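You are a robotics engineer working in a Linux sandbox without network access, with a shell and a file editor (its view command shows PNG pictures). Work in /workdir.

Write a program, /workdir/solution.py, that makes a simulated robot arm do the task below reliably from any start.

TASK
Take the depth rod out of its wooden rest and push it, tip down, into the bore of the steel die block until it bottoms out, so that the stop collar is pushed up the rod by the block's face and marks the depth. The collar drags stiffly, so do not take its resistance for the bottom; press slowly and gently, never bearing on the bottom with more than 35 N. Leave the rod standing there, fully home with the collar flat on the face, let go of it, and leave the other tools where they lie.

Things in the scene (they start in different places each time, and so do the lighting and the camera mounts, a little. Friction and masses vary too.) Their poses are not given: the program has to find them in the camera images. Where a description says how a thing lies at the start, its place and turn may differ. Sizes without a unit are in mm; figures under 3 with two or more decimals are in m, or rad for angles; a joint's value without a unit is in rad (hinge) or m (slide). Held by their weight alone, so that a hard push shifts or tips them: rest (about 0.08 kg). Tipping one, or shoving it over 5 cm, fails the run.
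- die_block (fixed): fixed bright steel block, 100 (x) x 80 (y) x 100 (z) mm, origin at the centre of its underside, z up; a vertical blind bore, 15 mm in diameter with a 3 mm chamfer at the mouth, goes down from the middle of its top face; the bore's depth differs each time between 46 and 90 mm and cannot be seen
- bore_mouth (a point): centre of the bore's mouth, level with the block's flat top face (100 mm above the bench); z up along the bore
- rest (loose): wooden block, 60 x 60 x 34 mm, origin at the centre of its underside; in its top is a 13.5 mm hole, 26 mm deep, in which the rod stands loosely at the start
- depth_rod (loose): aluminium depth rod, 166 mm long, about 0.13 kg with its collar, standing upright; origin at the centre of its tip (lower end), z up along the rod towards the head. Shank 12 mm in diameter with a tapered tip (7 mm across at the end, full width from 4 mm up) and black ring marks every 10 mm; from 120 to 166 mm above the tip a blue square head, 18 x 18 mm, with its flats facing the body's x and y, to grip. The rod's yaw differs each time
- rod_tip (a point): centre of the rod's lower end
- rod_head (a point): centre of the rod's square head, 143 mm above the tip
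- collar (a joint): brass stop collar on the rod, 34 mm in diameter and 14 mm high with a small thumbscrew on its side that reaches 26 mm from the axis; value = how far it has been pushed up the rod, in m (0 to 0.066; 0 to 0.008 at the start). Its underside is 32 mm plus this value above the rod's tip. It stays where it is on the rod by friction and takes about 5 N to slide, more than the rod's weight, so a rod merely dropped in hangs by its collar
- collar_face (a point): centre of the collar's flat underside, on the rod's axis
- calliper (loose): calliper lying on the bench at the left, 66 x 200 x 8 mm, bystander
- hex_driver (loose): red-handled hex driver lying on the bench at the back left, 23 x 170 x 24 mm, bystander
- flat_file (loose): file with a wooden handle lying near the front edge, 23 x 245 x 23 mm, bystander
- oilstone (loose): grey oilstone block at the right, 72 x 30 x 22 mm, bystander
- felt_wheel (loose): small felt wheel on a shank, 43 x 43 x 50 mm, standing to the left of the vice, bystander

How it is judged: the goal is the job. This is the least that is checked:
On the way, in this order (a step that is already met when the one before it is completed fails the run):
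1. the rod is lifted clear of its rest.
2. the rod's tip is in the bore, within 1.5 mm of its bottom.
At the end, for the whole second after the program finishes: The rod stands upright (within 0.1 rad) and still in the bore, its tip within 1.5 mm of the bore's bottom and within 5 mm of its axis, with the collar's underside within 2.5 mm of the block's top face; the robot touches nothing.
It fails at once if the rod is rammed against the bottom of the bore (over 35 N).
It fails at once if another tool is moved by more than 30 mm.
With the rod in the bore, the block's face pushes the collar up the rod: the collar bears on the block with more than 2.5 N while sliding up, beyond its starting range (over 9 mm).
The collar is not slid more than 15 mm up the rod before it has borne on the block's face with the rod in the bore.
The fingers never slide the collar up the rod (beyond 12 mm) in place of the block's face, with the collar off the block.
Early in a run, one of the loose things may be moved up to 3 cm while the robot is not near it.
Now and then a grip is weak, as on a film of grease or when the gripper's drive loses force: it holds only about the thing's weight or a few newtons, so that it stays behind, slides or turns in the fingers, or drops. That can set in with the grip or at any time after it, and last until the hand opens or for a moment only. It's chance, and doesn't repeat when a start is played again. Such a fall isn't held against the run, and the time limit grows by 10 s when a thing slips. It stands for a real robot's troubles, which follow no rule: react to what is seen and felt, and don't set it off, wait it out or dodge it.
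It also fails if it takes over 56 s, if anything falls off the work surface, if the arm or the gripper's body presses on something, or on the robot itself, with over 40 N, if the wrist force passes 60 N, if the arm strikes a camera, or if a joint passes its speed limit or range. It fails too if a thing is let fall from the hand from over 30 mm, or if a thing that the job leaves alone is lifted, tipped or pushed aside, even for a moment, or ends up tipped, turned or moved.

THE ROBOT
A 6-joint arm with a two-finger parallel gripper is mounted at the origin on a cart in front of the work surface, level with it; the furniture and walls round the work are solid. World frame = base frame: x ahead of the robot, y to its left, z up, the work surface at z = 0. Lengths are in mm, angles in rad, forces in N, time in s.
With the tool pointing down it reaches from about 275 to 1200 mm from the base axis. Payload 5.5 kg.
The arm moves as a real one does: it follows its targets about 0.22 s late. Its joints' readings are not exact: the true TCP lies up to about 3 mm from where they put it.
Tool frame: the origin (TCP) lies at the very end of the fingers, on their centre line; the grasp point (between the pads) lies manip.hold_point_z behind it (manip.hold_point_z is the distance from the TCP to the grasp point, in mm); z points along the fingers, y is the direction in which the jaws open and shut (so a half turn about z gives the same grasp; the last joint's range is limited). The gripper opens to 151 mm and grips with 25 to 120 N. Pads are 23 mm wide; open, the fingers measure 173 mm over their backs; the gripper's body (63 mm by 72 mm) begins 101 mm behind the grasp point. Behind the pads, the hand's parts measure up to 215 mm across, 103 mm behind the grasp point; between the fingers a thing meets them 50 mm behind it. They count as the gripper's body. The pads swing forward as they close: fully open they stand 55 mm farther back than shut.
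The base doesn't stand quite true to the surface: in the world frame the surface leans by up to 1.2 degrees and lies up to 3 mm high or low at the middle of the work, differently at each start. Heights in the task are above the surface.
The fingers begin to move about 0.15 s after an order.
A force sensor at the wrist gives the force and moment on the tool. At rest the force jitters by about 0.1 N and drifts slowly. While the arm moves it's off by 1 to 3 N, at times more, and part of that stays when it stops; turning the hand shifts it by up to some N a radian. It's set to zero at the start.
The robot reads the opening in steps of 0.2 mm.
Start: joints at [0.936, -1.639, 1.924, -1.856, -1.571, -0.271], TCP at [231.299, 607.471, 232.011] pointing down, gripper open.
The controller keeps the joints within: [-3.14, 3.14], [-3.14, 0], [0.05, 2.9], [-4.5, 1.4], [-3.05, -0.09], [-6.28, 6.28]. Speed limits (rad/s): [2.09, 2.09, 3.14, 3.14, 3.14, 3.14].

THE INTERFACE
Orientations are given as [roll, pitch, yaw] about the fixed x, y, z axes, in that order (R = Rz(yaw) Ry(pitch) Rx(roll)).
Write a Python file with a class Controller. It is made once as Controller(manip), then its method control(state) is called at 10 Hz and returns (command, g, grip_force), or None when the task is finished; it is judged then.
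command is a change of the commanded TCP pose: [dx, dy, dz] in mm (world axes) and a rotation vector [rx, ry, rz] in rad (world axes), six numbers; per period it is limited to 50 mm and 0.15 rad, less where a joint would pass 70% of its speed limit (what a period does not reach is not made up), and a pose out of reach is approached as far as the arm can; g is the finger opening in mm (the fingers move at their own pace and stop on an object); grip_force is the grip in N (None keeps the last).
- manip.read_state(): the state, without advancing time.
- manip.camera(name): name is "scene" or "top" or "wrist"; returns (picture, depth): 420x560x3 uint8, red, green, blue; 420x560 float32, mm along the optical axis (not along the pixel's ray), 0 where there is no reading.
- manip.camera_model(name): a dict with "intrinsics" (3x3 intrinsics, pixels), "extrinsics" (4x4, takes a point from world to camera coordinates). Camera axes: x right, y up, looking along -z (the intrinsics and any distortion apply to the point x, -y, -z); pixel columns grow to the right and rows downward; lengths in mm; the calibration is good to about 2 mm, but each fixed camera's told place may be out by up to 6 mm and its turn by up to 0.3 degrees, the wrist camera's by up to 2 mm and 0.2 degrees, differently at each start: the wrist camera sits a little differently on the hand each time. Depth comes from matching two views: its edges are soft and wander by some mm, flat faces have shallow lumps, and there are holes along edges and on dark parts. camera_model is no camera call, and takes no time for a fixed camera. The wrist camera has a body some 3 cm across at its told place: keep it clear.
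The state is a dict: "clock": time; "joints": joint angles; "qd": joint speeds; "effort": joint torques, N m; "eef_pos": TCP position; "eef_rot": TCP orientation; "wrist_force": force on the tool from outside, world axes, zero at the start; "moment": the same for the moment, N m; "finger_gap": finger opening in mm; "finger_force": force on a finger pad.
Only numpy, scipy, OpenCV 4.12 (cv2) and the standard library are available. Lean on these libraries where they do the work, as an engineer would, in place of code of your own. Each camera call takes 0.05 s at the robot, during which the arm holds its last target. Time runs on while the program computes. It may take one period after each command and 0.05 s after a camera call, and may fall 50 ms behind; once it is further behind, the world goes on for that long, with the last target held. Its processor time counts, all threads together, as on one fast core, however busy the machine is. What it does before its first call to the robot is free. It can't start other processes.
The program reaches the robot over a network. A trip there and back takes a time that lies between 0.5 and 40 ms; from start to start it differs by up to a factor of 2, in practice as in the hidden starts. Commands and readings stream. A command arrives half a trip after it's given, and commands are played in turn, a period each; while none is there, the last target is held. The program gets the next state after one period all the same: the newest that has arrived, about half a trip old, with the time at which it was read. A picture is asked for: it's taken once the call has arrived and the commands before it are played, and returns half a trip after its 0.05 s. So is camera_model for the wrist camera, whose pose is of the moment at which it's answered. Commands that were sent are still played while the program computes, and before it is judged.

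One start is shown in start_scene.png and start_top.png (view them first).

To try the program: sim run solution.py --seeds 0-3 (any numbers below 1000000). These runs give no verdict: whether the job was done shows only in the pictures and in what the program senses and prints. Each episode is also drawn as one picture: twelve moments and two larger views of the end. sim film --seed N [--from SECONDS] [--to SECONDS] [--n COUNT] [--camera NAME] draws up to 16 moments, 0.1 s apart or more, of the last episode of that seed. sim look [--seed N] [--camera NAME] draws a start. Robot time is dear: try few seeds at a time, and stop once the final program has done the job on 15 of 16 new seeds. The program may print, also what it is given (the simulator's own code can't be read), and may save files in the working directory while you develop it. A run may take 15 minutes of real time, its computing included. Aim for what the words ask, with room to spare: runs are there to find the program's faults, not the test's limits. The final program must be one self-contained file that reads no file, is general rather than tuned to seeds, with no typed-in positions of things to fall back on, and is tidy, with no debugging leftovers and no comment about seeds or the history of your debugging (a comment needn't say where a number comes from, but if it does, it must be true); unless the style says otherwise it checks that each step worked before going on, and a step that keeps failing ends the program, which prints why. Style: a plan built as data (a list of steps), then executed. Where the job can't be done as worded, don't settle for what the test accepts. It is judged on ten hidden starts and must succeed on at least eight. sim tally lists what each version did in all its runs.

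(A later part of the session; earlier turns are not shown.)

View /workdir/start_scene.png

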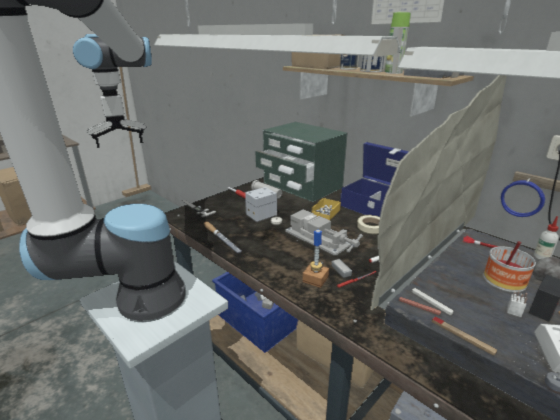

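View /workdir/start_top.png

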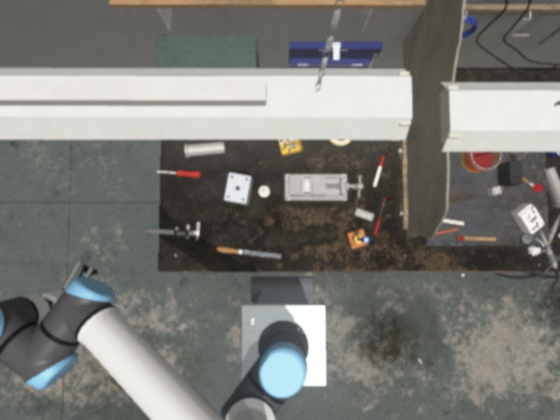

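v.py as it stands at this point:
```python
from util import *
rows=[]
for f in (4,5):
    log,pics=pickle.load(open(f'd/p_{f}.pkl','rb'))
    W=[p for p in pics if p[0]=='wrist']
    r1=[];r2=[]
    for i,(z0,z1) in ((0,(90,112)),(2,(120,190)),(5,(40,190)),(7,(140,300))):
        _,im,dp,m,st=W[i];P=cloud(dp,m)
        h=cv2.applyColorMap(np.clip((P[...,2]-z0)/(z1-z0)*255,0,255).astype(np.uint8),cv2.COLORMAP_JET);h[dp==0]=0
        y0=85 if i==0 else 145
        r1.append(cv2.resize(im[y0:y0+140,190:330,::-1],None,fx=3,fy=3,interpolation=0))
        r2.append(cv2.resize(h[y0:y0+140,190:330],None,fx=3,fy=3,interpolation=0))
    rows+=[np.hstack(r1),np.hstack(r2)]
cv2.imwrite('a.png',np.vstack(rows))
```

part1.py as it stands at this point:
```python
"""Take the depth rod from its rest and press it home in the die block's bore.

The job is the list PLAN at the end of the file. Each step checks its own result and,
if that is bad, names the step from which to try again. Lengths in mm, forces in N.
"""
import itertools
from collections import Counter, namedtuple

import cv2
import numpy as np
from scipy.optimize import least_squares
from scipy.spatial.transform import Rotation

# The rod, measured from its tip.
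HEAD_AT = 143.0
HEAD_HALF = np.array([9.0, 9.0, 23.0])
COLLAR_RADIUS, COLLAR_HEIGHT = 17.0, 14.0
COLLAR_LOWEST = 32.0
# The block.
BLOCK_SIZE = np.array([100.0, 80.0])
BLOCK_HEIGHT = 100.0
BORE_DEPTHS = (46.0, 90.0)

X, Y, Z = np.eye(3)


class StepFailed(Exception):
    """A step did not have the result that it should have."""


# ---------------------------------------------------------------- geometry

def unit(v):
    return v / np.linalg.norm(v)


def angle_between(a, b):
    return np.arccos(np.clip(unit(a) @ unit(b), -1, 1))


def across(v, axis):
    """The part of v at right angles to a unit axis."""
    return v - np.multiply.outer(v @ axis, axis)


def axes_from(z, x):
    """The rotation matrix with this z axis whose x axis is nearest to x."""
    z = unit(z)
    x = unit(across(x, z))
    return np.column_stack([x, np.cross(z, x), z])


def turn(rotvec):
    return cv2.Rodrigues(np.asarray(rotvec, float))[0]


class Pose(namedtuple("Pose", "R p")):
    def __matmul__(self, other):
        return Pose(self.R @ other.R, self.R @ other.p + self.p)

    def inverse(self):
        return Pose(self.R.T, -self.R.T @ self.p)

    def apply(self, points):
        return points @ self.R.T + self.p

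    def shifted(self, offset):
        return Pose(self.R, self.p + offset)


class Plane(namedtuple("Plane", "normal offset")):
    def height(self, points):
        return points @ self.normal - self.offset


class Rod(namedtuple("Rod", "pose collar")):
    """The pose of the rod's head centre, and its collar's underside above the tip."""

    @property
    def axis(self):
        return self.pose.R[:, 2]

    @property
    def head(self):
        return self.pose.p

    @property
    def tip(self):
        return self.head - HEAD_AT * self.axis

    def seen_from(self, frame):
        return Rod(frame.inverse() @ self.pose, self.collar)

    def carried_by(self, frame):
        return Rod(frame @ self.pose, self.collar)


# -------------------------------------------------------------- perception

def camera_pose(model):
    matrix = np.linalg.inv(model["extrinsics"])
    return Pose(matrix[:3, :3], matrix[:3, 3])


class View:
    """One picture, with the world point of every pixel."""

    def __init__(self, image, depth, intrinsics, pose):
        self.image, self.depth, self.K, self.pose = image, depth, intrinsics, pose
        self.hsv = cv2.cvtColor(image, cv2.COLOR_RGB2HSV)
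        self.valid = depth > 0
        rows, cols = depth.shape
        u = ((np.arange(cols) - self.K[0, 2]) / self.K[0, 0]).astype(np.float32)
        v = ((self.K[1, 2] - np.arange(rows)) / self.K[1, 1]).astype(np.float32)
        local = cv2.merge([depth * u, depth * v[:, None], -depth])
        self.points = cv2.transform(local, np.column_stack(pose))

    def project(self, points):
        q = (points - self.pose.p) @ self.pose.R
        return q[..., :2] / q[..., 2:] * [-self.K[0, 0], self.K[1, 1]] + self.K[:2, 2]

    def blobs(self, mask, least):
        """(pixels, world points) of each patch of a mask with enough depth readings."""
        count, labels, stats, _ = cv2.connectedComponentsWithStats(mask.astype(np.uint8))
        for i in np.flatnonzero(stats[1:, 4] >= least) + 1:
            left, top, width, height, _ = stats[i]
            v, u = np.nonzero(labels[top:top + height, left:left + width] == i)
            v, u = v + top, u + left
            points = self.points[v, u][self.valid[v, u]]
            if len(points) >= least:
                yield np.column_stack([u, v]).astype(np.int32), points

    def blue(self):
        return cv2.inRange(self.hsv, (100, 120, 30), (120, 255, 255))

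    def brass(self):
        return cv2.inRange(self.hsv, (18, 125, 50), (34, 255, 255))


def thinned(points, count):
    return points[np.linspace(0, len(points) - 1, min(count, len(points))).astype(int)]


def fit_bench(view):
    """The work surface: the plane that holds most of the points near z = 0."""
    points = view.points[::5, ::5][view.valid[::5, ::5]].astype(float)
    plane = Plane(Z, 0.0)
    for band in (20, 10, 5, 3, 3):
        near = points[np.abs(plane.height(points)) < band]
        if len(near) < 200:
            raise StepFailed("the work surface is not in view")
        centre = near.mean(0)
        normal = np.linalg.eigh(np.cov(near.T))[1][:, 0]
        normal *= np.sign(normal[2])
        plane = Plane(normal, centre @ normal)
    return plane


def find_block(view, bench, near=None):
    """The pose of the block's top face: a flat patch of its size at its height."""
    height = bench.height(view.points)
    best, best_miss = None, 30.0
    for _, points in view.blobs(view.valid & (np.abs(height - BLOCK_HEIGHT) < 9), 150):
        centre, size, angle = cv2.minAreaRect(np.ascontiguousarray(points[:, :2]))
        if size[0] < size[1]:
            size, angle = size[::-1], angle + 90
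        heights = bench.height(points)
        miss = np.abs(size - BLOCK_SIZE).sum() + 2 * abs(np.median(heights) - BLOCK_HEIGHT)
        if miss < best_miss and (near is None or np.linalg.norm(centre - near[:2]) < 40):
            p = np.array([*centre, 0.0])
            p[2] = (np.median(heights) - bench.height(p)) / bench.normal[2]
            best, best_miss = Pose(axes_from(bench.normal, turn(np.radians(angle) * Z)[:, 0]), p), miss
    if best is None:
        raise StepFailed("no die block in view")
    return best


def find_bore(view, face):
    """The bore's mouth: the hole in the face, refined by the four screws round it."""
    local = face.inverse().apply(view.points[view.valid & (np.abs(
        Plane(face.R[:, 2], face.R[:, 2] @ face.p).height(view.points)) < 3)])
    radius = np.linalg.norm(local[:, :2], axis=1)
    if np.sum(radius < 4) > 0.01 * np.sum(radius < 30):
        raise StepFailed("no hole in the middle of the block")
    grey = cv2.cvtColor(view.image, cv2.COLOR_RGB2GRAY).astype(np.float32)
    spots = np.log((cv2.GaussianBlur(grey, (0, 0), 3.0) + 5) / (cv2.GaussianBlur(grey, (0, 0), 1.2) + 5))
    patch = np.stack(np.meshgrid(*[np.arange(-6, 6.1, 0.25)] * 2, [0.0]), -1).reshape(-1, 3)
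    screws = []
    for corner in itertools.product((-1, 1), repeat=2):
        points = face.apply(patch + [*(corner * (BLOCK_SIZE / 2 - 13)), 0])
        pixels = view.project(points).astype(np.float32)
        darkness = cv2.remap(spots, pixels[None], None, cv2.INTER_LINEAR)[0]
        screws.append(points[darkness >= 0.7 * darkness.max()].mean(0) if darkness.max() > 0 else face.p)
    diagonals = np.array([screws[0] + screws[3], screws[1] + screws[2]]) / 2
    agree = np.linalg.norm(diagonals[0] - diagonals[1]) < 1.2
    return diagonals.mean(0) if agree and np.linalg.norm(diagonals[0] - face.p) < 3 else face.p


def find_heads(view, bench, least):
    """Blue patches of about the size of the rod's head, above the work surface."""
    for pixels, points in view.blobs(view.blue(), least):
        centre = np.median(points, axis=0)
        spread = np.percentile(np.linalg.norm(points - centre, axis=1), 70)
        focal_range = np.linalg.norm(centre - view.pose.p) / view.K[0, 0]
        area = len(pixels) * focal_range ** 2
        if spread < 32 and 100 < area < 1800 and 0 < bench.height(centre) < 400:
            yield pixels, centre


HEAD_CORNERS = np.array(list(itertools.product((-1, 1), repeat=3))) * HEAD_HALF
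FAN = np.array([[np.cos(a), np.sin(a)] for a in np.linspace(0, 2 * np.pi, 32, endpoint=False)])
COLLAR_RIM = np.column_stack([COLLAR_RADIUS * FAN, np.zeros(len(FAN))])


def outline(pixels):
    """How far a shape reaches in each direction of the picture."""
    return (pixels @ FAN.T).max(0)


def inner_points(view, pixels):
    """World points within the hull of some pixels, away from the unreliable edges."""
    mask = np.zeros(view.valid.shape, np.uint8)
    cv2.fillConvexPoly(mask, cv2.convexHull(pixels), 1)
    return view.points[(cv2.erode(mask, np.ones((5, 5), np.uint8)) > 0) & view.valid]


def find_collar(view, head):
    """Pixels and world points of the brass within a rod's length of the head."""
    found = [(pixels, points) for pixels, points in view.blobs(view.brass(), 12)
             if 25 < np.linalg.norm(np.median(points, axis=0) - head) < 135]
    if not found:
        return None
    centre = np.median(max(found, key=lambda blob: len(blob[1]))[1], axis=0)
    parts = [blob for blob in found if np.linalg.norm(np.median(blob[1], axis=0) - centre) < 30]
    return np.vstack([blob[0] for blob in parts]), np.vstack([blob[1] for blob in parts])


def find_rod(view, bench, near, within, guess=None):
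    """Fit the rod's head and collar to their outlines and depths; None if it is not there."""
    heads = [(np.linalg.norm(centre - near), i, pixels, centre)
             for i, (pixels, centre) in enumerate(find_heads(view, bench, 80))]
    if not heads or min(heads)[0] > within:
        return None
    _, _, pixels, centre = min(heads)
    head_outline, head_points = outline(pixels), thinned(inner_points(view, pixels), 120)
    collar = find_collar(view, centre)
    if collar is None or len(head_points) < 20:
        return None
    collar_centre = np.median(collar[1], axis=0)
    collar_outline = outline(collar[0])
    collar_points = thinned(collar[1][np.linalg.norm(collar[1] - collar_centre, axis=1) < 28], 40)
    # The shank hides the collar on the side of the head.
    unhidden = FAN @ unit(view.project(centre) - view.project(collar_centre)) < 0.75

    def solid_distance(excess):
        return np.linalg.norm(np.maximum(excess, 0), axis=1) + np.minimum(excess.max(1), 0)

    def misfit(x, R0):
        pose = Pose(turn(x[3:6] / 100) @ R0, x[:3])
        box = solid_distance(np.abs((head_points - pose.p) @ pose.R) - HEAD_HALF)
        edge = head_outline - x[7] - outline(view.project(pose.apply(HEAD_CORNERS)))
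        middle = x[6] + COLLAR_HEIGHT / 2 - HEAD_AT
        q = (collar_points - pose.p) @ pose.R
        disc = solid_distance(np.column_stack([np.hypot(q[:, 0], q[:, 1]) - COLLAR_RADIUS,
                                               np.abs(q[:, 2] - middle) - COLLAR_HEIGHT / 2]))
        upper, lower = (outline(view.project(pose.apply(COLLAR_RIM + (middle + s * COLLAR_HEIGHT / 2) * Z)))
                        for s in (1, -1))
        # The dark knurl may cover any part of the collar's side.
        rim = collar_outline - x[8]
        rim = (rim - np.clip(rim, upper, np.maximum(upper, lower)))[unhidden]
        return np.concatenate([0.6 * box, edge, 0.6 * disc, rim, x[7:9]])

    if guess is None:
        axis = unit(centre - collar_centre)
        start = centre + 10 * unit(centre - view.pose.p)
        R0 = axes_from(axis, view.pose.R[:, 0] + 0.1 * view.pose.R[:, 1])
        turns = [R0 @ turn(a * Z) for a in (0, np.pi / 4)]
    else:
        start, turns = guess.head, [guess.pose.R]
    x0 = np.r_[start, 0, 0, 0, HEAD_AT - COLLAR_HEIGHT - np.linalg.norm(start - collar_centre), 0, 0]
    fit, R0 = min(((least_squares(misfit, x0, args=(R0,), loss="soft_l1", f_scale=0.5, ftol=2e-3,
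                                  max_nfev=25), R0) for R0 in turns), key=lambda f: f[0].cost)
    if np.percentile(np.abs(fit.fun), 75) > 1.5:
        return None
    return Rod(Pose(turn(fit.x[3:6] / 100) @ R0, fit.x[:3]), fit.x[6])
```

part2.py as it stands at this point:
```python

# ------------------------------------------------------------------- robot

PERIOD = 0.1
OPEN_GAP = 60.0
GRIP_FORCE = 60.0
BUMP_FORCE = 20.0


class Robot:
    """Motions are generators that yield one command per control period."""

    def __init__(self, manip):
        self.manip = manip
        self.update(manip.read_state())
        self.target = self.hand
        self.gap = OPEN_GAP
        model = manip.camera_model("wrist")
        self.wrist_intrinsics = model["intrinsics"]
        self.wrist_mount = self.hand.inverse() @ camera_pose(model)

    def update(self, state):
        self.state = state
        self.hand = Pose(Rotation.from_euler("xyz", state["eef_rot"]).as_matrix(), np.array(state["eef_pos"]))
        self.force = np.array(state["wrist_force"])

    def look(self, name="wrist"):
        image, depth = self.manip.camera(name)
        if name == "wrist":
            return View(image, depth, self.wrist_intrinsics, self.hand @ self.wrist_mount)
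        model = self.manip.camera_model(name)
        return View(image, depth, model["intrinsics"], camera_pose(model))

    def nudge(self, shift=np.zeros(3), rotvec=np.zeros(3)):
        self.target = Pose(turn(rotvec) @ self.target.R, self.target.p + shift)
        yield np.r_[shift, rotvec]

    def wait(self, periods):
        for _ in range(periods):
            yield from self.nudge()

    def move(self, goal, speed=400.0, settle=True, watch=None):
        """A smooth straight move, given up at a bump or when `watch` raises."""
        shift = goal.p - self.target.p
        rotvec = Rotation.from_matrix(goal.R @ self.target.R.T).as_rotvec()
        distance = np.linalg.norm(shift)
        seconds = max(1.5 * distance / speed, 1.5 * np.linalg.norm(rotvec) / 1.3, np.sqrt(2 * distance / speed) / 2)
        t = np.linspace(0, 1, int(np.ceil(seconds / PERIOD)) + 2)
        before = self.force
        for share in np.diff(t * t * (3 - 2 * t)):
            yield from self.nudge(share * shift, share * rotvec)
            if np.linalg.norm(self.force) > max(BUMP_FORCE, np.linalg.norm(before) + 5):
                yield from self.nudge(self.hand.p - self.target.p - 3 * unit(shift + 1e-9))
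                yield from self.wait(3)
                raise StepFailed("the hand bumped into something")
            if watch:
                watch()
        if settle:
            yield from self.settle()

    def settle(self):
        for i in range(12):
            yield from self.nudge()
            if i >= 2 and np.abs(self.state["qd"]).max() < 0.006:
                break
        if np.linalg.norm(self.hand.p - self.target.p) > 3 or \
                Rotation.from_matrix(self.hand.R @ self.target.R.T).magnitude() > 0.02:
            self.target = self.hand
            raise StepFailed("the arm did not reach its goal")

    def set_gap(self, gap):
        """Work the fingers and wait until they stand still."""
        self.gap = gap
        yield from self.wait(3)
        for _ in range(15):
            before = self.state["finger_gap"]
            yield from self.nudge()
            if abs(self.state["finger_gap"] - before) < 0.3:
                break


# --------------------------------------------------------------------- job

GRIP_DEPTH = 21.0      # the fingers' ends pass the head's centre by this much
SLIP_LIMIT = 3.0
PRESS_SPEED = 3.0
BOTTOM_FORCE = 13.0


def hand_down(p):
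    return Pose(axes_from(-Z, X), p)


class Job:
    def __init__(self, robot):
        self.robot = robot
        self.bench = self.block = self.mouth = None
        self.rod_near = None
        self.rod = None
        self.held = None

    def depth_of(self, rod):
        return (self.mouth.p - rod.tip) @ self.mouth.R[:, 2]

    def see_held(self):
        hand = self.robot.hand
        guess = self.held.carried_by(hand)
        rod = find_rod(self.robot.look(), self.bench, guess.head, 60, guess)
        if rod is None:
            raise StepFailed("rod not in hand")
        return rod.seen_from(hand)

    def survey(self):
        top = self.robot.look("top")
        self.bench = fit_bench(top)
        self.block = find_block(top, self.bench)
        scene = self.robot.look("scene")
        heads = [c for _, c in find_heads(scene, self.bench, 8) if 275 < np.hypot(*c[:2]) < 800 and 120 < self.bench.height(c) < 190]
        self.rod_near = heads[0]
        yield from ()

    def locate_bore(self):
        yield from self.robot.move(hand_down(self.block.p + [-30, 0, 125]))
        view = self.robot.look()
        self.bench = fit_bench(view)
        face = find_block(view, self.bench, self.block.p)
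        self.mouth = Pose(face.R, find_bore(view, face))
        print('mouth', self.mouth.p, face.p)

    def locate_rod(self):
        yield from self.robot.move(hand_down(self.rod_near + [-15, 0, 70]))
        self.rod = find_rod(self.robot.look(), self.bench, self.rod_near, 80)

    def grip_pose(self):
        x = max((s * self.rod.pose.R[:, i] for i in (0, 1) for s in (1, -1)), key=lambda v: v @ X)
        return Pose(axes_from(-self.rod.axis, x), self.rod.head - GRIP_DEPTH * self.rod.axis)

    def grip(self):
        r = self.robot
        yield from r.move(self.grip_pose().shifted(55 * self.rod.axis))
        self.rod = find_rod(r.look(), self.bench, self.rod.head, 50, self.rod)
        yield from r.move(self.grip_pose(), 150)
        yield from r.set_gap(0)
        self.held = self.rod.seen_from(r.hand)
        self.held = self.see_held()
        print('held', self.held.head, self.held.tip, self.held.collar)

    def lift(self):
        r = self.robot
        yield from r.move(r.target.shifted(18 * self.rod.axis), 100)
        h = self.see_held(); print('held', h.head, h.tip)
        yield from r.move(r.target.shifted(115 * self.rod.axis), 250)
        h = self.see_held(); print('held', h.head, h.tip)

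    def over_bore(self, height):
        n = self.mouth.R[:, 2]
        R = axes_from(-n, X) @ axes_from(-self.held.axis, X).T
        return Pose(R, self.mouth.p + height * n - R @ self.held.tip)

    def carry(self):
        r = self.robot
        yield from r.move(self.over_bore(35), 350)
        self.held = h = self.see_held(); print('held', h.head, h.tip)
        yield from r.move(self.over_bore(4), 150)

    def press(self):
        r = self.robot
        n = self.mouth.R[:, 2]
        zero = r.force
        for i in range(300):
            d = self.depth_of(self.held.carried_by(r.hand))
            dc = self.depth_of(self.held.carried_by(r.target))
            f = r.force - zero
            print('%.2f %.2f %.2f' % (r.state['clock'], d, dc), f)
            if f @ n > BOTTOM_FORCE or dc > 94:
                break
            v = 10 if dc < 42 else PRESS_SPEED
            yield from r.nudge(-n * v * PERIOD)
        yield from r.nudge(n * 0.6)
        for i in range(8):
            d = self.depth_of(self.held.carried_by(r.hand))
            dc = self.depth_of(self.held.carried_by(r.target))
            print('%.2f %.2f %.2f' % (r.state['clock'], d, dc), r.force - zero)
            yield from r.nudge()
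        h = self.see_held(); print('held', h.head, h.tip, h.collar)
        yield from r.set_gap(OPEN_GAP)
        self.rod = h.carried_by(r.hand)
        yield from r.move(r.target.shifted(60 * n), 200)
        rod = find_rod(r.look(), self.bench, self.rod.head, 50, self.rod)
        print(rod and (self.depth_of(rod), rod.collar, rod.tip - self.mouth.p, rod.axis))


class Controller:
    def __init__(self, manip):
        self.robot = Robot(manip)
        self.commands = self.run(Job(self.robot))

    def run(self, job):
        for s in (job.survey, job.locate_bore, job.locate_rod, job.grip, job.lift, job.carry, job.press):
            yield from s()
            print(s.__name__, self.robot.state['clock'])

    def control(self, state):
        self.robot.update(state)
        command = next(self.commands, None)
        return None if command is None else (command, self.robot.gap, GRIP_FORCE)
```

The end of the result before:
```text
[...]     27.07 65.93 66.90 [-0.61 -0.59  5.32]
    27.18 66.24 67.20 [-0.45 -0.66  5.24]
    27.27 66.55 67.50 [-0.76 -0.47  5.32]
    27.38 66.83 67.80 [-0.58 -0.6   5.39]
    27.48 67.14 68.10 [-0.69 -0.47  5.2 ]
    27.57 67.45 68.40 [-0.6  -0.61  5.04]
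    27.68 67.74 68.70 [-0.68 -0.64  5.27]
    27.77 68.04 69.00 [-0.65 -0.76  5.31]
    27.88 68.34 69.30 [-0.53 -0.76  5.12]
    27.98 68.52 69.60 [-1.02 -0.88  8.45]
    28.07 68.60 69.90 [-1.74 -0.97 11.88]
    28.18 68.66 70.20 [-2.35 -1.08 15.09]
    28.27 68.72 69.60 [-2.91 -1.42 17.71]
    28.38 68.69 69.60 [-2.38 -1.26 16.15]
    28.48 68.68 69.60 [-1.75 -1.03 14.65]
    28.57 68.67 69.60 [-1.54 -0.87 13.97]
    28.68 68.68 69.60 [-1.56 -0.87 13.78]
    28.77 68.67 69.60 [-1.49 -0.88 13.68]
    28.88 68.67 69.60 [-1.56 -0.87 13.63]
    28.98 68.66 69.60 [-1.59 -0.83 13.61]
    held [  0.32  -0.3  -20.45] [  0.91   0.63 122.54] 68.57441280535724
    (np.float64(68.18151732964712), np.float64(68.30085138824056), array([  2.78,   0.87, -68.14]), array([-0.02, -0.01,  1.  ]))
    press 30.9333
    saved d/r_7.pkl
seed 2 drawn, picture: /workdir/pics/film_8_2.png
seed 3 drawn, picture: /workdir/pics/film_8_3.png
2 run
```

```bash
cd /workdir; cat > ld.py <<'E'
import pickle,sys,numpy as np,cv2
exec(open('part1.py').read())
np.set_printoptions(precision=2,suppress=True,linewidth=170)
def load(f):
    log,pics=pickle.load(open(f'd/r_{f}.pkl','rb'))
    return log,[(n,View(im,dp,K,Pose(*p)),st) for n,im,dp,K,p,st in pics]
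E
cat > v.py <<'E'
from ld import *
log,V=load(6)
r=[]
for n,v,st in V[-2:]:
    b=fit_bench(v);print([c for _,c in find_heads(v,b,80)])
    m=np.dstack([v.blue(),v.brass(),v.brass()])
    r+=[cv2.resize(a[140:280,190:330],None,fx=3,fy=3,interpolation=0) for a in (v.image[...,::-1],m)]
cv2.imwrite('a.png',np.hstack(r))
E
python3 v.py
```

View /workdir/a.png

```text
[array([430.7 , -80.86, 165.  ], dtype=float32)]
[array([430.95, -84.7 , 165.4 ], dtype=float32)]
```

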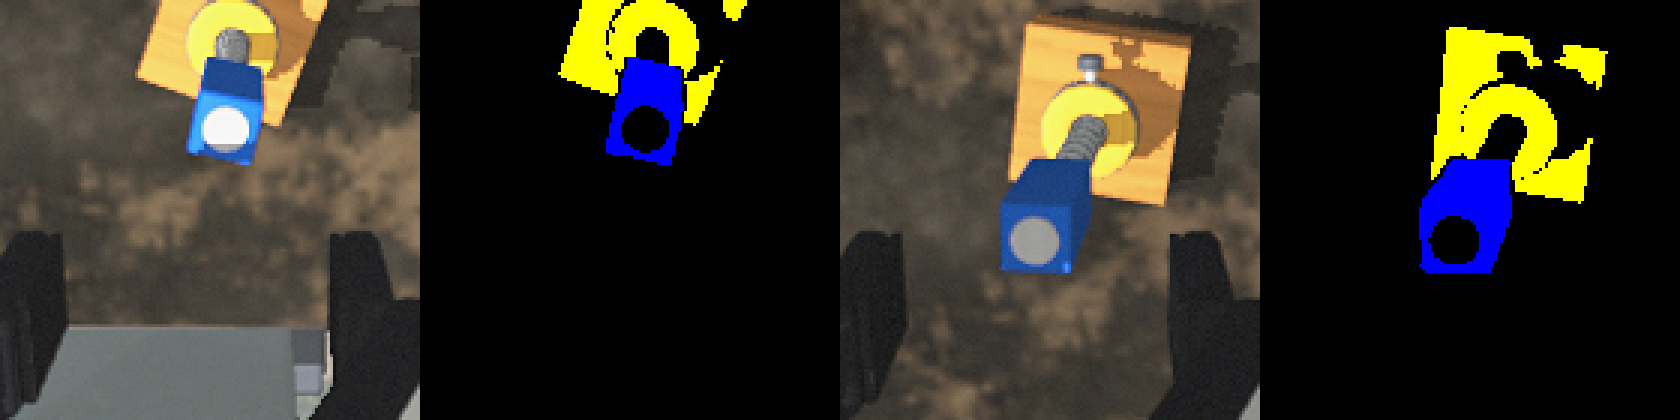

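```bash
cd /workdir; cat > v.py <<'E'
from ld import *
Vs=[load(6)[1][-1][1],load(6)[1][-2][1],load(7)[1][4][1]]
for f in (4,5):
    log,pics=pickle.load(open(f'd/p_{f}.pkl','rb'));n,im,dp,m,st=pics[5];Vs.append(View(im,dp,m['intrinsics'],camera_pose(m)))
for v in Vs:
    b=fit_bench(v);c=[c for _,c in find_heads(v,b,80)][0];h=b.height(v.points);r=np.linalg.norm(v.points[...,:2]-c[:2],axis=-1)
    for nm,k in(('wood',(abs(h-34)<2)&(r<45)),('brass',(h>52)&(h<66)&(r<25)),('blue',(h>130)&(h<180)&(r<25))):
        k=k&(v.hsv[...,1]>80)
        for kk in (k&(v.hsv[...,2]<245),k&(v.hsv[...,2]>=245)):
            if kk.sum()>10:print(nm,kk.sum(),np.percentile(v.hsv[kk],[5,50,95],axis=0).T.ravel(),np.median(v.image[kk],0))
    print()
E
python3 v.py
```

```text
wood 591 [ 14.  15.  19. 154. 159. 166. 153. 165. 244.] [165. 113.  62.]
wood 690 [ 19.    20.5   22.   147.   151.   157.55 245.   246.   249.  ] [246. 200. 100.]
brass 154 [ 14.65  20.    21.    98.65 178.   185.35 136.   199.   235.35] [199. 152.  60.]
brass 366 [ 25.  30.  30. 137. 155. 175. 247. 248. 252.] [247. 245.  97.]
blue 686 [108.   109.   110.75 159.   199.   215.   111.25 127.   169.  ] [ 30.  67. 127.]

wood 298 [ 14.    15.    16.   155.   160.   166.   168.   179.   224.45] [179. 122.  67.]
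wood 814 [ 21.  23.  24. 137. 144. 150. 246. 247. 250.] [247. 215. 108.]
brass 118 [ 14.85  20.    23.    98.   175.   183.   155.3  216.5  242.15] [216.5 167.   66.5]
brass 322 [ 25.    30.    30.   130.05 148.   171.95 247.   248.   253.  ] [247. 247. 104.]
blue 263 [108.  109.  110.9 147.9 198.  217.  137.1 142.  219.9] [ 34.  74. 142.]
blue 174 [102.   103.   107.   139.9  195.   212.   247.   248.   254.35] [ 59.  167.5 248. ]

wood 1340 [ 14.    15.    16.   140.   148.   156.   105.95 111.   118.  ] [111.  79.  47.]
brass 495 [ 20.   21.   21.  137.7 167.  175.  120.  135.  140. ] [135. 108.  47.]
blue 629 [107.  108.  109.  161.2 195.  210.  114.  117.  127. ] [ 28.  66. 117.]

wood 1221 [ 14.  14.  16. 143. 155. 160. 121. 216. 236.] [216. 146.  83.]
brass 424 [ 21.   21.   22.  135.3 166.  173.  133.  160.  212. ] [160. 130.  57.]
brass 40 [ 24.    27.    28.   156.9  163.   171.05 246.   249.   255.  ] [249. 232.  90.]
blue 512 [106.55 108.   110.   153.55 204.   218.   134.   138.   239.  ] [ 29.  73. 138.]

wood 1036 [ 13.  15.  16. 158. 163. 167. 171. 241. 244.] [241. 165.  86.]
wood 139 [ 16.   17.   18.  155.9 159.  163.  245.  245.  246. ] [245. 179.  92.]
brass 52 [ 13.    17.    20.   107.4  158.5  180.45 161.75 201.5  243.45] [201.5 152.   82. ]
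brass 395 [ 22.  26.  27. 163. 168. 176. 247. 247. 251.] [247. 224.  84.]
blue 299 [108.9 111.  113.  136.9 157.  185.2 166.  175.  236.1] [ 66.  98. 175.]
blue 236 [104.   105.   107.   174.25 192.   206.   246.   247.   252.  ] [ 61.5 157.  247. ]
```

```bash
cd /workdir; python3 - <<'E'
s=open('part1.py').read()
s=s.replace('''(100, 120, 30), (120, 255, 255))''','''(96, 120, 30), (120, 255, 255)) > 0''')
s=s.replace('''        return cv2.inRange(self.hsv, (18, 125, 50), (34, 255, 255))
''','''        # Overexposed wood turns yellow too, so the brightest pixels must be yellower.
        return (cv2.inRange(self.hsv, (18, 125, 50), (34, 255, 238))
                | cv2.inRange(self.hsv, (23, 100, 239), (34, 255, 255))) > 0
''')
s=s.replace('''def find_collar(view, head):''','''def find_collar(view, bench, head):''')
s=s.replace('''    found = [(pixels, points) for pixels, points in view.blobs(view.brass(), 12)
''','''    mask = view.brass()
    if bench.height(head) > 125:
        mask[mask] = ~view.valid[mask] | (bench.height(view.points[mask]) > REST_HEIGHT + 10)
    found = [(pixels, points) for pixels, points in view.blobs(mask, 12)
''')
s=s.replace("find_collar(view, centre)","find_collar(view, bench, centre)")
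s=s.replace('''COLLAR_LOWEST = 32.0
''','''COLLAR_LOWEST = 32.0
REST_HEIGHT, REST_HOLE = 34.0, 26.0
''')
open('part1.py','w').write(s)
s=open('part2.py').read()
s=s[:s.index('# --------------------------------------------------------------------- job')]
s=s.replace("        self.gap = OPEN_GAP\n","        self.gap, self.grip_force = OPEN_GAP, GRIP_FORCE\n").replace("GRIP_FORCE = 60.0","GRIP_FORCE, TIGHT_GRIP_FORCE = 60.0, 110.0")
open('part2.py','w').write(s)
E
cat > part3.py <<'E'
# --------------------------------------------------------------------- job

GRIP_DEPTH = 21.0       # how far the fingers' ends reach past the middle of an upright head
SLIP_LIMIT = 3.0        # movement of the head in the fingers that counts as a slip
CARRY_HEIGHT = 140.0    # of the tip above the work surface
ENTRY_SPEED, PRESS_SPEED = 12.0, 4.0    # mm/s
BLOCKED_FORCE = 9.0     # on the way in, before the collar can touch
BOTTOM_FORCE = 13.0     # well above the collar's drag, well below the 35 N allowed
FLANGE_TO_WRIST = 400.0
# Boxes (low, high corner) round the open hand in the tool frame, for one side of the jaws.
HAND_BOXES = np.array([[[-14, 8, -70], [14, 46, 0]],
                       [[-22, 0, -130], [22, 85, -70]],
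                       [[-50, 0, -400], [50, 55, -120]],
                       [[50, 0, -245], [115, 40, -200]]], float)


def hand_down(p):
    return Pose(axes_from(-Z, X), p)


def within_reach(p):
    return p[0] > 250 and 275 < np.hypot(p[0], p[1]) < 850


class Job:
    """The steps of the plan and what they have learnt so far."""

    def __init__(self, robot):
        self.robot = robot
        self.bench = None
        self.block = None        # the top face, roughly
        self.mouth = None        # the bore's mouth, z up the bore
        self.rod_near = None     # the head, roughly
        self.rod = None          # the rod in the world, as last seen
        self.held = None         # the rod in the tool frame
        self.no_load = None      # the wrist force without contact
        self.bottom = None       # the depth at which the bottom was felt

    # ---- what is known

    @property
    def up(self):
        return self.mouth.R[:, 2]

    def depth_of(self, rod):
        return (self.mouth.p - rod.tip) @ self.up

    def rod_in_bore(self):
        off_axis = np.linalg.norm(across(self.rod.tip - self.mouth.p, self.up))
        return self.depth_of(self.rod) > 15 and off_axis < 8 and angle_between(self.rod.axis, self.up) < 0.25

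    def rod_upright(self):
        return angle_between(self.rod.axis, self.up) < 0.4

    def see_rod(self, near, within, guess=None):
        view = self.robot.look()
        rod = find_rod(view, self.bench, near, within, guess) if guess else None
        rod = rod or find_rod(view, self.bench, near, within)
        if rod is None:
            raise StepFailed("the rod is not where it was expected")
        self.rod, self.rod_near = rod, rod.head
        return view

    def see_held(self):
        """Measure the rod in the hand; returns how far its head or tip has moved there."""
        self.feel_held()
        before = self.held.carried_by(self.robot.hand)
        self.see_rod(before.head, 70, before)
        self.held = self.rod.seen_from(self.robot.hand)
        return max(np.linalg.norm(self.rod.head - before.head), np.linalg.norm(self.rod.tip - before.tip) / 2)

    def feel_held(self):
        if self.robot.state["finger_gap"] < 8:
            self.rod_near = None
            raise StepFailed("the rod slipped out of the fingers")

    # ---- finding things

    def survey(self):
        view = self.robot.look("top")
        self.bench = fit_bench(view)
        self.block = find_block(view, self.bench)
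        yield from ()

    def locate_bore(self):
        yield from self.robot.move(hand_down(self.block.p + [-30, 0, 125]))
        view = self.robot.look()
        self.bench = fit_bench(view)
        face = find_block(view, self.bench, self.block.p)
        self.mouth = Pose(face.R, find_bore(view, face))

    def spot_rod(self):
        """Find the head roughly in any camera, moving the arm out of the way if need be."""
        for stand in (None, self.mouth.p + [-60, 0, 170], self.mouth.p + [-120, 200, 170]):
            if stand is not None:
                yield from self.travel(hand_down(stand))
            for camera, least in (("wrist", 60), ("scene", 8), ("top", 5)):
                heads = [(len(pixels), centre) for pixels, centre in
                         find_heads(self.robot.look(camera), self.bench, least)
                         if within_reach(centre) and self.bench.height(centre) < 260]
                if heads:
                    self.rod_near = max(heads, key=lambda head: head[0])[1].astype(float)
                    return
        raise StepFailed("no camera shows the rod")

    def locate_rod(self):
        stand = self.rod_near + [-10, 0, 65]
        stand[2] = max(stand[2], self.mouth.p[2] + 40)
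        yield from self.travel(hand_down(stand))
        near, self.rod_near = self.rod_near, None
        self.surroundings = self.see_rod(near, 90)

    def travel(self, goal):
        """Take the empty hand somewhere, rising first if it is low."""
        robot = self.robot
        rise = goal.p[2] - robot.target.p[2]
        if rise > 25:
            yield from robot.move(robot.target.shifted(rise * Z), settle=False)
        yield from robot.move(goal)

    # ---- taking the rod

    def upright_grip(self):
        """From above, on the pair of flats that needs the least turn of the hand."""
        x = max((s * self.rod.pose.R[:, i] for i in (0, 1) for s in (1, -1)), key=lambda v: v @ X)
        return Pose(axes_from(-self.rod.axis, x), self.rod.head - GRIP_DEPTH * self.rod.axis)

    def slanted_grip(self):
        """For a fallen rod: the hand leans over the head, so that it can stand the rod up."""
        rod, view = self.rod, self.surroundings
        points = view.points[::2, ::2][view.valid[::2, ::2]]
        points = points[self.bench.height(points) > 6]
        local = rod.pose.inverse().apply(points)
        points = points[(np.hypot(local[:, 0], local[:, 1]) > 19) | (np.abs(local[:, 2] + 60) > 90)]
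        points = points[view.pose.inverse().apply(points)[:, 2] < -240]     # not the hand itself
        above = unit(across(self.up, rod.axis))
        for lean in np.radians([40, 32, 24, 16]):
            z = -(np.cos(lean) * above + np.sin(lean) * rod.axis)
            pose = Pose(axes_from(z, -rod.axis), rod.head + 8 * z)
            lowest = self.bench.height(pose.p) - 11.5 * abs(pose.R[:, 0] @ self.up)
            pose = pose.shifted(max(0, 3.5 - lowest) * self.up)
            q = pose.inverse().apply(points)
            q[:, 1] = np.abs(q[:, 1])
            hits = sum(np.all((q > low) & (q < high), axis=1).sum() for low, high in HAND_BOXES)
            if hits < 6 and np.hypot(*(pose.p - FLANGE_TO_WRIST * z)[:2]) > 290:
                return pose
        raise StepFailed("there is no room for the hand where the rod lies")

    def grip(self):
        robot = self.robot
        choose = self.upright_grip if self.rod_upright() else self.slanted_grip
        pose = choose()
        yield from robot.move(pose.shifted(-(55 if self.rod_upright() else 80) * pose.R[:, 2]))
        self.see_rod(self.rod.head, 60, self.rod)
        closer = choose()
        if np.linalg.norm(across(closer.p - pose.p, pose.R[:, 2])) > 8:
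            raise StepFailed("the rod has moved")
        yield from robot.move(closer, 150 if self.rod_upright() else 90)
        self.no_load, self.held = robot.force, self.rod.seen_from(robot.hand)
        robot.grip_force = GRIP_FORCE
        yield from robot.set_gap(0)
        if not 13 < robot.state["finger_gap"] < 21:
            raise StepFailed("the fingers did not close on the head's flats")
        if robot.state["finger_force"] < GRIP_FORCE / 2:
            raise StepFailed("the grip is weak")
        self.see_held()

    def lift(self):
        """Raise the rod a little, see that it follows, then lift it clear."""
        robot = self.robot
        start = robot.target
        way = self.rod.axis if self.rod_upright() else self.up
        yield from robot.move(start.shifted(0.6 * REST_HOLE * way), 100)
        before = self.held
        if self.see_held() > SLIP_LIMIT:
            sunk = (before.head - self.held.head) @ (robot.hand.R.T @ way)
            yield from robot.move(start.shifted(max(sunk, 0) * way), 100)
            raise StepFailed("the rod slips in the fingers")
        rise = CARRY_HEIGHT + HEAD_AT - self.bench.height(self.rod.head)
        yield from robot.move(robot.target.shifted(rise * way), 250, watch=self.feel_held)
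        if self.see_held() > SLIP_LIMIT:
            robot.grip_force = TIGHT_GRIP_FORCE
        if self.bench.height(self.rod.tip) < REST_HEIGHT + 20:
            raise StepFailed("the rod has not come clear")

    # ---- putting it in

    def over_bore(self, height):
        """The hand's pose that puts the rod on the bore's axis, its tip at this height."""
        heading = X
        if angle_between(-self.held.axis, Z) > 0.35:
            # A slanted hand leans to the left or right, where the arm has room.
            outward = unit(self.mouth.p * [1, 1, 0])
            wrist_side = np.sign(-self.held.axis[0])
            heading = max((wrist_side * unit(s * np.cross(Z, outward) + 0.25 * outward) for s in (1, -1)),
                          key=lambda v: v @ self.robot.target.R[:, 0])
        R = axes_from(-self.up, heading) @ axes_from(-self.held.axis, np.cross(Y, -self.held.axis)).T
        return Pose(R, self.mouth.p + height * self.up - R @ self.held.tip)

    def carry(self):
        """Bring the tip above the mouth, measuring the rod until it stays put in the hand."""
        robot = self.robot
        sag = CARRY_HEIGHT - self.bench.height(self.held.carried_by(robot.target).tip)
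        if sag > 10 and np.linalg.norm(across(robot.target.p - self.mouth.p, self.up)) > 30:
            yield from robot.move(robot.target.shifted(sag * self.up), 150, watch=self.feel_held)
        for height in (CARRY_HEIGHT - BLOCK_HEIGHT, 15, 10, 10):
            yield from robot.move(self.over_bore(height), 350, watch=self.feel_held)
            if self.see_held() < SLIP_LIMIT or self.rod_in_bore():
                return
            robot.grip_force = TIGHT_GRIP_FORCE

    def advance(self, speed):
        """One period down the bore, giving way to sideways force."""
        side = across(self.robot.force - self.no_load, self.up)
        size = np.linalg.norm(side)
        give = side / size * min(0.04 * (size - 2), 0.3) if size > 2 else 0
        yield from self.robot.nudge(give - speed * PERIOD * self.up)
        self.feel_held()

    def thrust(self):
        return (self.robot.force - self.no_load) @ self.up

    def depth_ordered(self):
        return self.depth_of(self.held.carried_by(self.robot.target))

    def enter(self):
        """Feed the tip in until the collar is about to meet the face."""
        robot = self.robot
        yield from robot.move(self.over_bore(3), 150, watch=self.feel_held)
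        self.no_load = robot.force
        while self.depth_ordered() < COLLAR_LOWEST - 2:
            yield from self.advance(ENTRY_SPEED / 2 if self.depth_ordered() < 5 else ENTRY_SPEED * 1.5)
            if self.thrust() > BLOCKED_FORCE:
                yield from robot.nudge(4 * self.up)
                yield from robot.move(robot.target.shifted(35 * self.up), 100)
                raise StepFailed("the tip does not go into the bore")
        self.rod = self.held.carried_by(robot.target)

    def press(self):
        """Push through the collar's drag until the force climbs and stays."""
        robot = self.robot
        gripped_at = self.held.head
        for period in itertools.count(1):
            depth = self.depth_ordered()
            if depth > BORE_DEPTHS[1] + 8:
                raise StepFailed("no bottom was felt")
            yield from self.advance(ENTRY_SPEED if depth < BORE_DEPTHS[0] - 6 else PRESS_SPEED)
            if self.thrust() > BOTTOM_FORCE:
                yield from robot.nudge(PRESS_SPEED * PERIOD * self.up)
                yield from robot.wait(5)
                if self.thrust() > 0.8 * BOTTOM_FORCE:
                    break
            elif period % 10 == 0:
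                self.see_held()
                if self.held.head[2] < gripped_at[2] - SLIP_LIMIT or \
                        np.linalg.norm(self.held.head - gripped_at) > 3 * SLIP_LIMIT:
                    raise StepFailed("the rod slips in the fingers")
        side = np.linalg.norm(across(robot.force - self.no_load, self.up))
        yield from robot.nudge(0.8 * self.up)
        self.see_held()
        self.bottom = self.depth_of(self.rod)
        if self.bottom < BORE_DEPTHS[0] - 4 or side > 0.7 * BOTTOM_FORCE:
            raise StepFailed("the rod is jammed short of the bottom")

    def let_go(self):
        """Open the hand, if it is shut, and draw it back along the fingers."""
        robot = self.robot
        if robot.gap < OPEN_GAP:
            yield from robot.set_gap(OPEN_GAP)
            if robot.state["finger_gap"] < OPEN_GAP - 10:
                robot.gap = 0
                raise StepFailed("the fingers do not open")
        if self.held is not None:
            self.held = None
            yield from robot.move(robot.target.shifted(-60 * robot.target.R[:, 2]), 200)

    def inspect(self):
        self.see_rod(self.rod.head, 30, self.rod)
        depth = self.depth_of(self.rod)
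        if not self.rod_in_bore() or angle_between(self.rod.axis, self.up) > 0.1:
            raise StepFailed("the rod does not stand in the bore")
        if depth < self.bottom - 1.5 or abs(self.rod.collar - depth) > 2.5:
            raise StepFailed("the rod is not home with its collar on the face")
        print(f"The rod is home; the collar marks {self.rod.collar:.0f} mm.")
        yield from ()


Step = namedtuple("Step", "name action retry_from skip_if", defaults=(None,))

PLAN = [
    Step("survey the bench", Job.survey, "survey the bench"),
    Step("locate the bore", Job.locate_bore, "locate the bore"),
    Step("free the hand", Job.let_go, "free the hand"),
    Step("spot the rod", Job.spot_rod, "spot the rod", skip_if=lambda job: job.rod_near is not None),
    Step("locate the rod", Job.locate_rod, "spot the rod"),
    Step("grip the head", Job.grip, "free the hand"),
    Step("lift the rod", Job.lift, "free the hand", skip_if=Job.rod_in_bore),
    Step("carry it to the bore", Job.carry, "free the hand", skip_if=Job.rod_in_bore),
    Step("enter the bore", Job.enter, "carry it to the bore", skip_if=Job.rod_in_bore),
    Step("press it home", Job.press, "free the hand"),
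    Step("let go", Job.let_go, "let go"),
    Step("inspect", Job.inspect, "free the hand"),
]
TRIES = 4


def execute(plan, job):
    names = [step.name for step in plan]
    failures = Counter()
    index = 0
    while index < len(plan):
        step = plan[index]
        index += 1
        if step.skip_if and step.skip_if(job):
            continue
        try:
            yield from step.action(job)
        except StepFailed as why:
            failures[step.name] += 1
            print(f"{job.robot.state['clock']:.1f} s, {step.name}: {why}")
            if failures[step.name] == TRIES:
                print(f"Giving up: '{step.name}' failed {TRIES} times.")
                return
            index = names.index(step.retry_from)
            yield from job.robot.wait(1)


class Controller:
    def __init__(self, manip):
        self.robot = Robot(manip)
        self.commands = execute(PLAN, Job(self.robot))

    def control(self, state):
        self.robot.update(state)
        command = next(self.commands, None)
        return None if command is None else (command, self.robot.gap, self.robot.grip_force)
E
cat >> dbg.py <<'E'

def _wrap(step):
    def a(job):
        try:
            yield from step.action(job)
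        finally:
            r = job.robot
            x = ''
            if job.held is not None: x = 'held %s %s c%.1f' % (job.held.head, job.held.tip, job.held.collar)
            elif job.rod is not None: x = 'rod %s %s c%.1f d%.1f' % (job.rod.head, job.rod.axis, job.rod.collar, job.depth_of(job.rod))
            elif job.mouth is not None: x = 'mouth %s' % job.mouth.p
            if step.name == 'press it home': x += ' bottom %s' % job.bottom
            print('  [%.1f %s] F%s ff%.0f %s' % (r.state['clock'], step.name, r.force, r.state['finger_force'], x))
    return step._replace(action=a)
PLAN[:] = [_wrap(s) for s in PLAN]
E
cat part1.py part2.py part3.py dbg.py > dev.py; sim run dev.py --seeds 2,4,5,6 || sim run dev.py --seeds 4-7
```

```text
seed 2: ran (32.43 s)
  peaks (forces smoothed over 0.04 s; joint_speed as a share of its limit): {'wrist_N': 15.66, 'joint_speed': 0.36}
  printed:
      [0.0 survey the bench] F[ 0.02  0.01 -0.  ] ff0 
      [2.8 locate the bore] F[-0.03 -0.    0.  ] ff0 mouth [560.15 159.45 102.32]
      [2.8 free the hand] F[-0.03 -0.    0.  ] ff0 mouth [560.15 159.45 102.32]
      [2.8 spot the rod] F[-0.03 -0.    0.  ] ff0 mouth [560.15 159.45 102.32]
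      [4.6 locate the rod] F[-0.01 -0.01  0.23] ff0 rod [424.2  -79.51 150.4 ] [ 0.   -0.02  1.  ] c40.0 d91.0
      [7.6 grip the head] F[-0.72 -0.04  4.38] ff59 held [ -0.19   0.06 -19.89] [  0.27   0.23 123.11] c40.1
      [10.2 lift the rod] F[-0.15 -0.14 -1.35] ff60 held [ -0.15   0.18 -20.13] [  0.25   0.15 122.87] c39.5
      [12.1 carry it to the bore] F[-0.02 -0.27 -1.21] ff60 held [ -0.04   0.08 -19.87] [  1.13   0.61 123.13] c40.1
      [16.0 enter the bore] F[-0.05 -0.3  -0.95] ff60 held [ -0.04   0.08 -19.87] [  1.13   0.61 123.13] c40.1
      [29.2 press it home] F[-1.95 -0.29 14.2 ] ff62 held [ -0.09   0.15 -20.1 ] [  1.65   0.86 122.89] c81.4 bottom 82.38563164801946
      [31.1 let go] F[-0.15 -0.24 -0.16] ff0 rod [561.   158.42 162.93] [-0.01 -0.01  1.  ] c81.4 d82.4
    The rod is home; the collar marks 82 mm.
      [31.1 inspect] F[-0.15 -0.24 -0.16] ff0 rod [560.31 158.2  163.52] [ 0.01 -0.02  1.  ] c81.9 d81.8
    saved d/r_8.pkl
seed 4: stopped at 19.11 s: the arm or the gripper's body pressed on something with over 40 N (arm wrist2 on bench_light_2_c6) (19.11 s)
  peaks (forces smoothed over 0.04 s; joint_speed as a share of its limit): {'wrist_N': 4.87, 'joint_speed': 0.34}
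  printed:
      [0.0 survey the bench] F[-0.05  0.01 -0.06] ff0 
      [2.9 locate the bore] F[ 0.15  0.51 -0.1 ] ff0 mouth [602.15 134.55  97.83]
      [2.9 free the hand] F[ 0.15  0.51 -0.1 ] ff0 mouth [602.15 134.55  97.83]
      [2.9 spot the rod] F[ 0.15  0.51 -0.1 ] ff0 mouth [602.15 134.55  97.83]
      [4.9 locate the rod] F[0.17 0.56 0.06] ff0 rod [ 480.11 -169.23  152.92] [ 0.01 -0.    1.  ] c38.7 d89.4
      [7.8 grip the head] F[-0.01  0.7   4.54] ff59 held [  0.21  -0.39 -20.57] [ -0.61   0.09 122.43] c39.0
      [9.3 lift the rod] F[0.   0.31 0.46] ff4 held [-0.03 -0.21 -5.68] [ -0.15  -0.08 137.32] c38.8
    9.3 s, lift the rod: the rod slips in the fingers
      [11.2 free the hand] F[ 0.14  0.5  -0.11] ff0 rod [ 480.25 -168.69  152.93] [ 0.02 -0.    1.  ] c38.8 d89.4
      [12.2 locate the rod] F[ 0.35  0.62 -0.27] ff0 rod [ 480.23 -168.14  152.99] [ 0.02 -0.    1.  ] c38.4 d89.3
      [15.2 grip the head] F[-0.2   0.42  4.35] ff60 held [  0.18  -0.43 -20.78] [ -0.01   0.04 122.22] c39.0
      [17.6 lift the rod] F[ 0.3   0.4  -1.23] ff60 held [  0.29  -0.24 -20.8 ] [  0.24   0.03 122.2 ] c39.1
      [19.1 carry it to the bore] F[ 0.22  1.2  -1.31] ff60 held [  0.29  -0.24 -20.8 ] [  0.24   0.03 122.2 ] c39.1
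seed 5: ran (37.46 s)
  peaks (forces smoothed over 0.04 s; joint_speed as a share of its limit): {'wrist_N': 16.51, 'joint_speed': 0.37}
  printed:
      [0.0 survey the bench] F[-0.09 -0.02 -0.01] ff0 
      [2.4 locate the bore] F[ 0.31 -0.27  0.1 ] ff0 mouth [566.67 294.94 102.29]
      [2.4 free the hand] F[ 0.31 -0.27  0.1 ] ff0 mouth [566.67 294.94 102.29]
      [2.4 spot the rod] F[ 0.31 -0.27  0.1 ] ff0 mouth [566.67 294.94 102.29]
      [4.8 locate the rod] F[ 0.5  -0.28 -0.06] ff0 rod [449.86 -85.05 148.58] [ 0.01 -0.02  1.  ] c34.2 d89.6
      [7.6 grip the head] F[0.07 0.23 4.45] ff60 held [  0.17   0.19 -20.32] [  1.8   -0.66 122.67] c34.8
      [9.2 lift the rod] F[0.39 0.07 0.65] ff5 held [ 0.48  0.28 -5.74] [  1.48   0.39 137.26] c34.9
    9.2 s, lift the rod: the rod slips in the fingers
      [11.1 free the hand] F[ 0.38 -0.11 -0.01] ff0 rod [449.84 -85.09 148.24] [ 0.01 -0.02  1.  ] c34.9 d89.9
      [12.0 locate the rod] F[ 0.27 -0.2  -0.03] ff0 rod [450.23 -85.26 148.5 ] [ 0.01 -0.02  1.  ] c34.6 d89.6
      [14.9 grip the head] F[-0.24  0.63  4.97] ff60 held [  0.17   0.12 -20.41] [  1.84   0.01 122.58] c35.0
      [17.3 lift the rod] F[ 0.39 -0.02 -1.07] ff60 held [  0.27   0.22 -20.36] [  1.81   0.   122.63] c34.9
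      [19.8 carry it to the bore] F[ 0.62 -0.24 -0.95] ff60 held [  0.32   0.19 -20.25] [  3.09   0.17 122.72] c34.8
      [23.7 enter the bore] F[-0.04 -0.34 -1.35] ff60 held [  0.32   0.19 -20.25] [  3.09   0.17 122.72] c34.8
      [34.2 press it home] F[-1.48 -1.14 14.85] ff62 held [  0.1    0.12 -20.25] [  2.13  -0.22 122.73] c71.9 bottom 72.08896822442159
      [36.1 let go] F[ 0.45 -0.06 -0.25] ff0 rod [567.68 293.78 173.18] [ 0.01 -0.02  1.  ] c71.9 d72.1
    The rod is home; the collar marks 72 mm.
      [36.1 inspect] F[ 0.45 -0.06 -0.25] ff0 rod [566.86 294.24 173.83] [ 0.01 -0.01  1.  ] c71.7 d71.4
    saved d/r_9.pkl
seed 6: stopped at 12.05 s: the arm or the gripper's body pressed on something with over 40 N (arm wrist2 on bench_light_2_c6) (12.05 s)
  peaks (forces smoothed over 0.04 s; joint_speed as a share of its limit): {'wrist_N': 4.71, 'joint_speed': 0.46}
  printed:
      [0.0 survey the bench] F[ 0.   -0.01  0.08] ff0 
      [2.9 locate the bore] F[ 0.1  -0.5   0.03] ff0 mouth [596.01 149.21 103.18]
      [2.9 free the hand] F[ 0.1  -0.5   0.03] ff0 mouth [596.01 149.21 103.18]
      [2.9 spot the rod] F[ 0.1  -0.5   0.03] ff0 mouth [596.01 149.21 103.18]
      [4.6 locate the rod] F[ 0.15 -0.48  0.03] ff0 rod [484.03 -65.22 156.16] [ 0.02 -0.01  1.  ] c32.1 d90.2
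      [8.2 grip the head] F[-0.22 -0.03  4.54] ff60 held [  0.31   0.3  -20.28] [  0.46   0.05 122.72] c32.3
      [10.7 lift the rod] F[-0.06 -0.15 -1.24] ff60 held [  0.28   0.3  -20.06] [ -0.24   0.19 122.94] c32.6
      [12.0 carry it to the bore] F[ 4.58  2.55 -0.8 ] ff60 held [  0.28   0.3  -20.06] [ -0.24   0.19 122.94] c32.6
seed 2 drawn, picture: /workdir/pics/film_12_2.png
seed 4 drawn, picture: /workdir/pics/film_12_4.png
seed 5 drawn, picture: /workdir/pics/film_12_5.png
seed 6 drawn, picture: /workdir/pics/film_12_6.png
4 run
```

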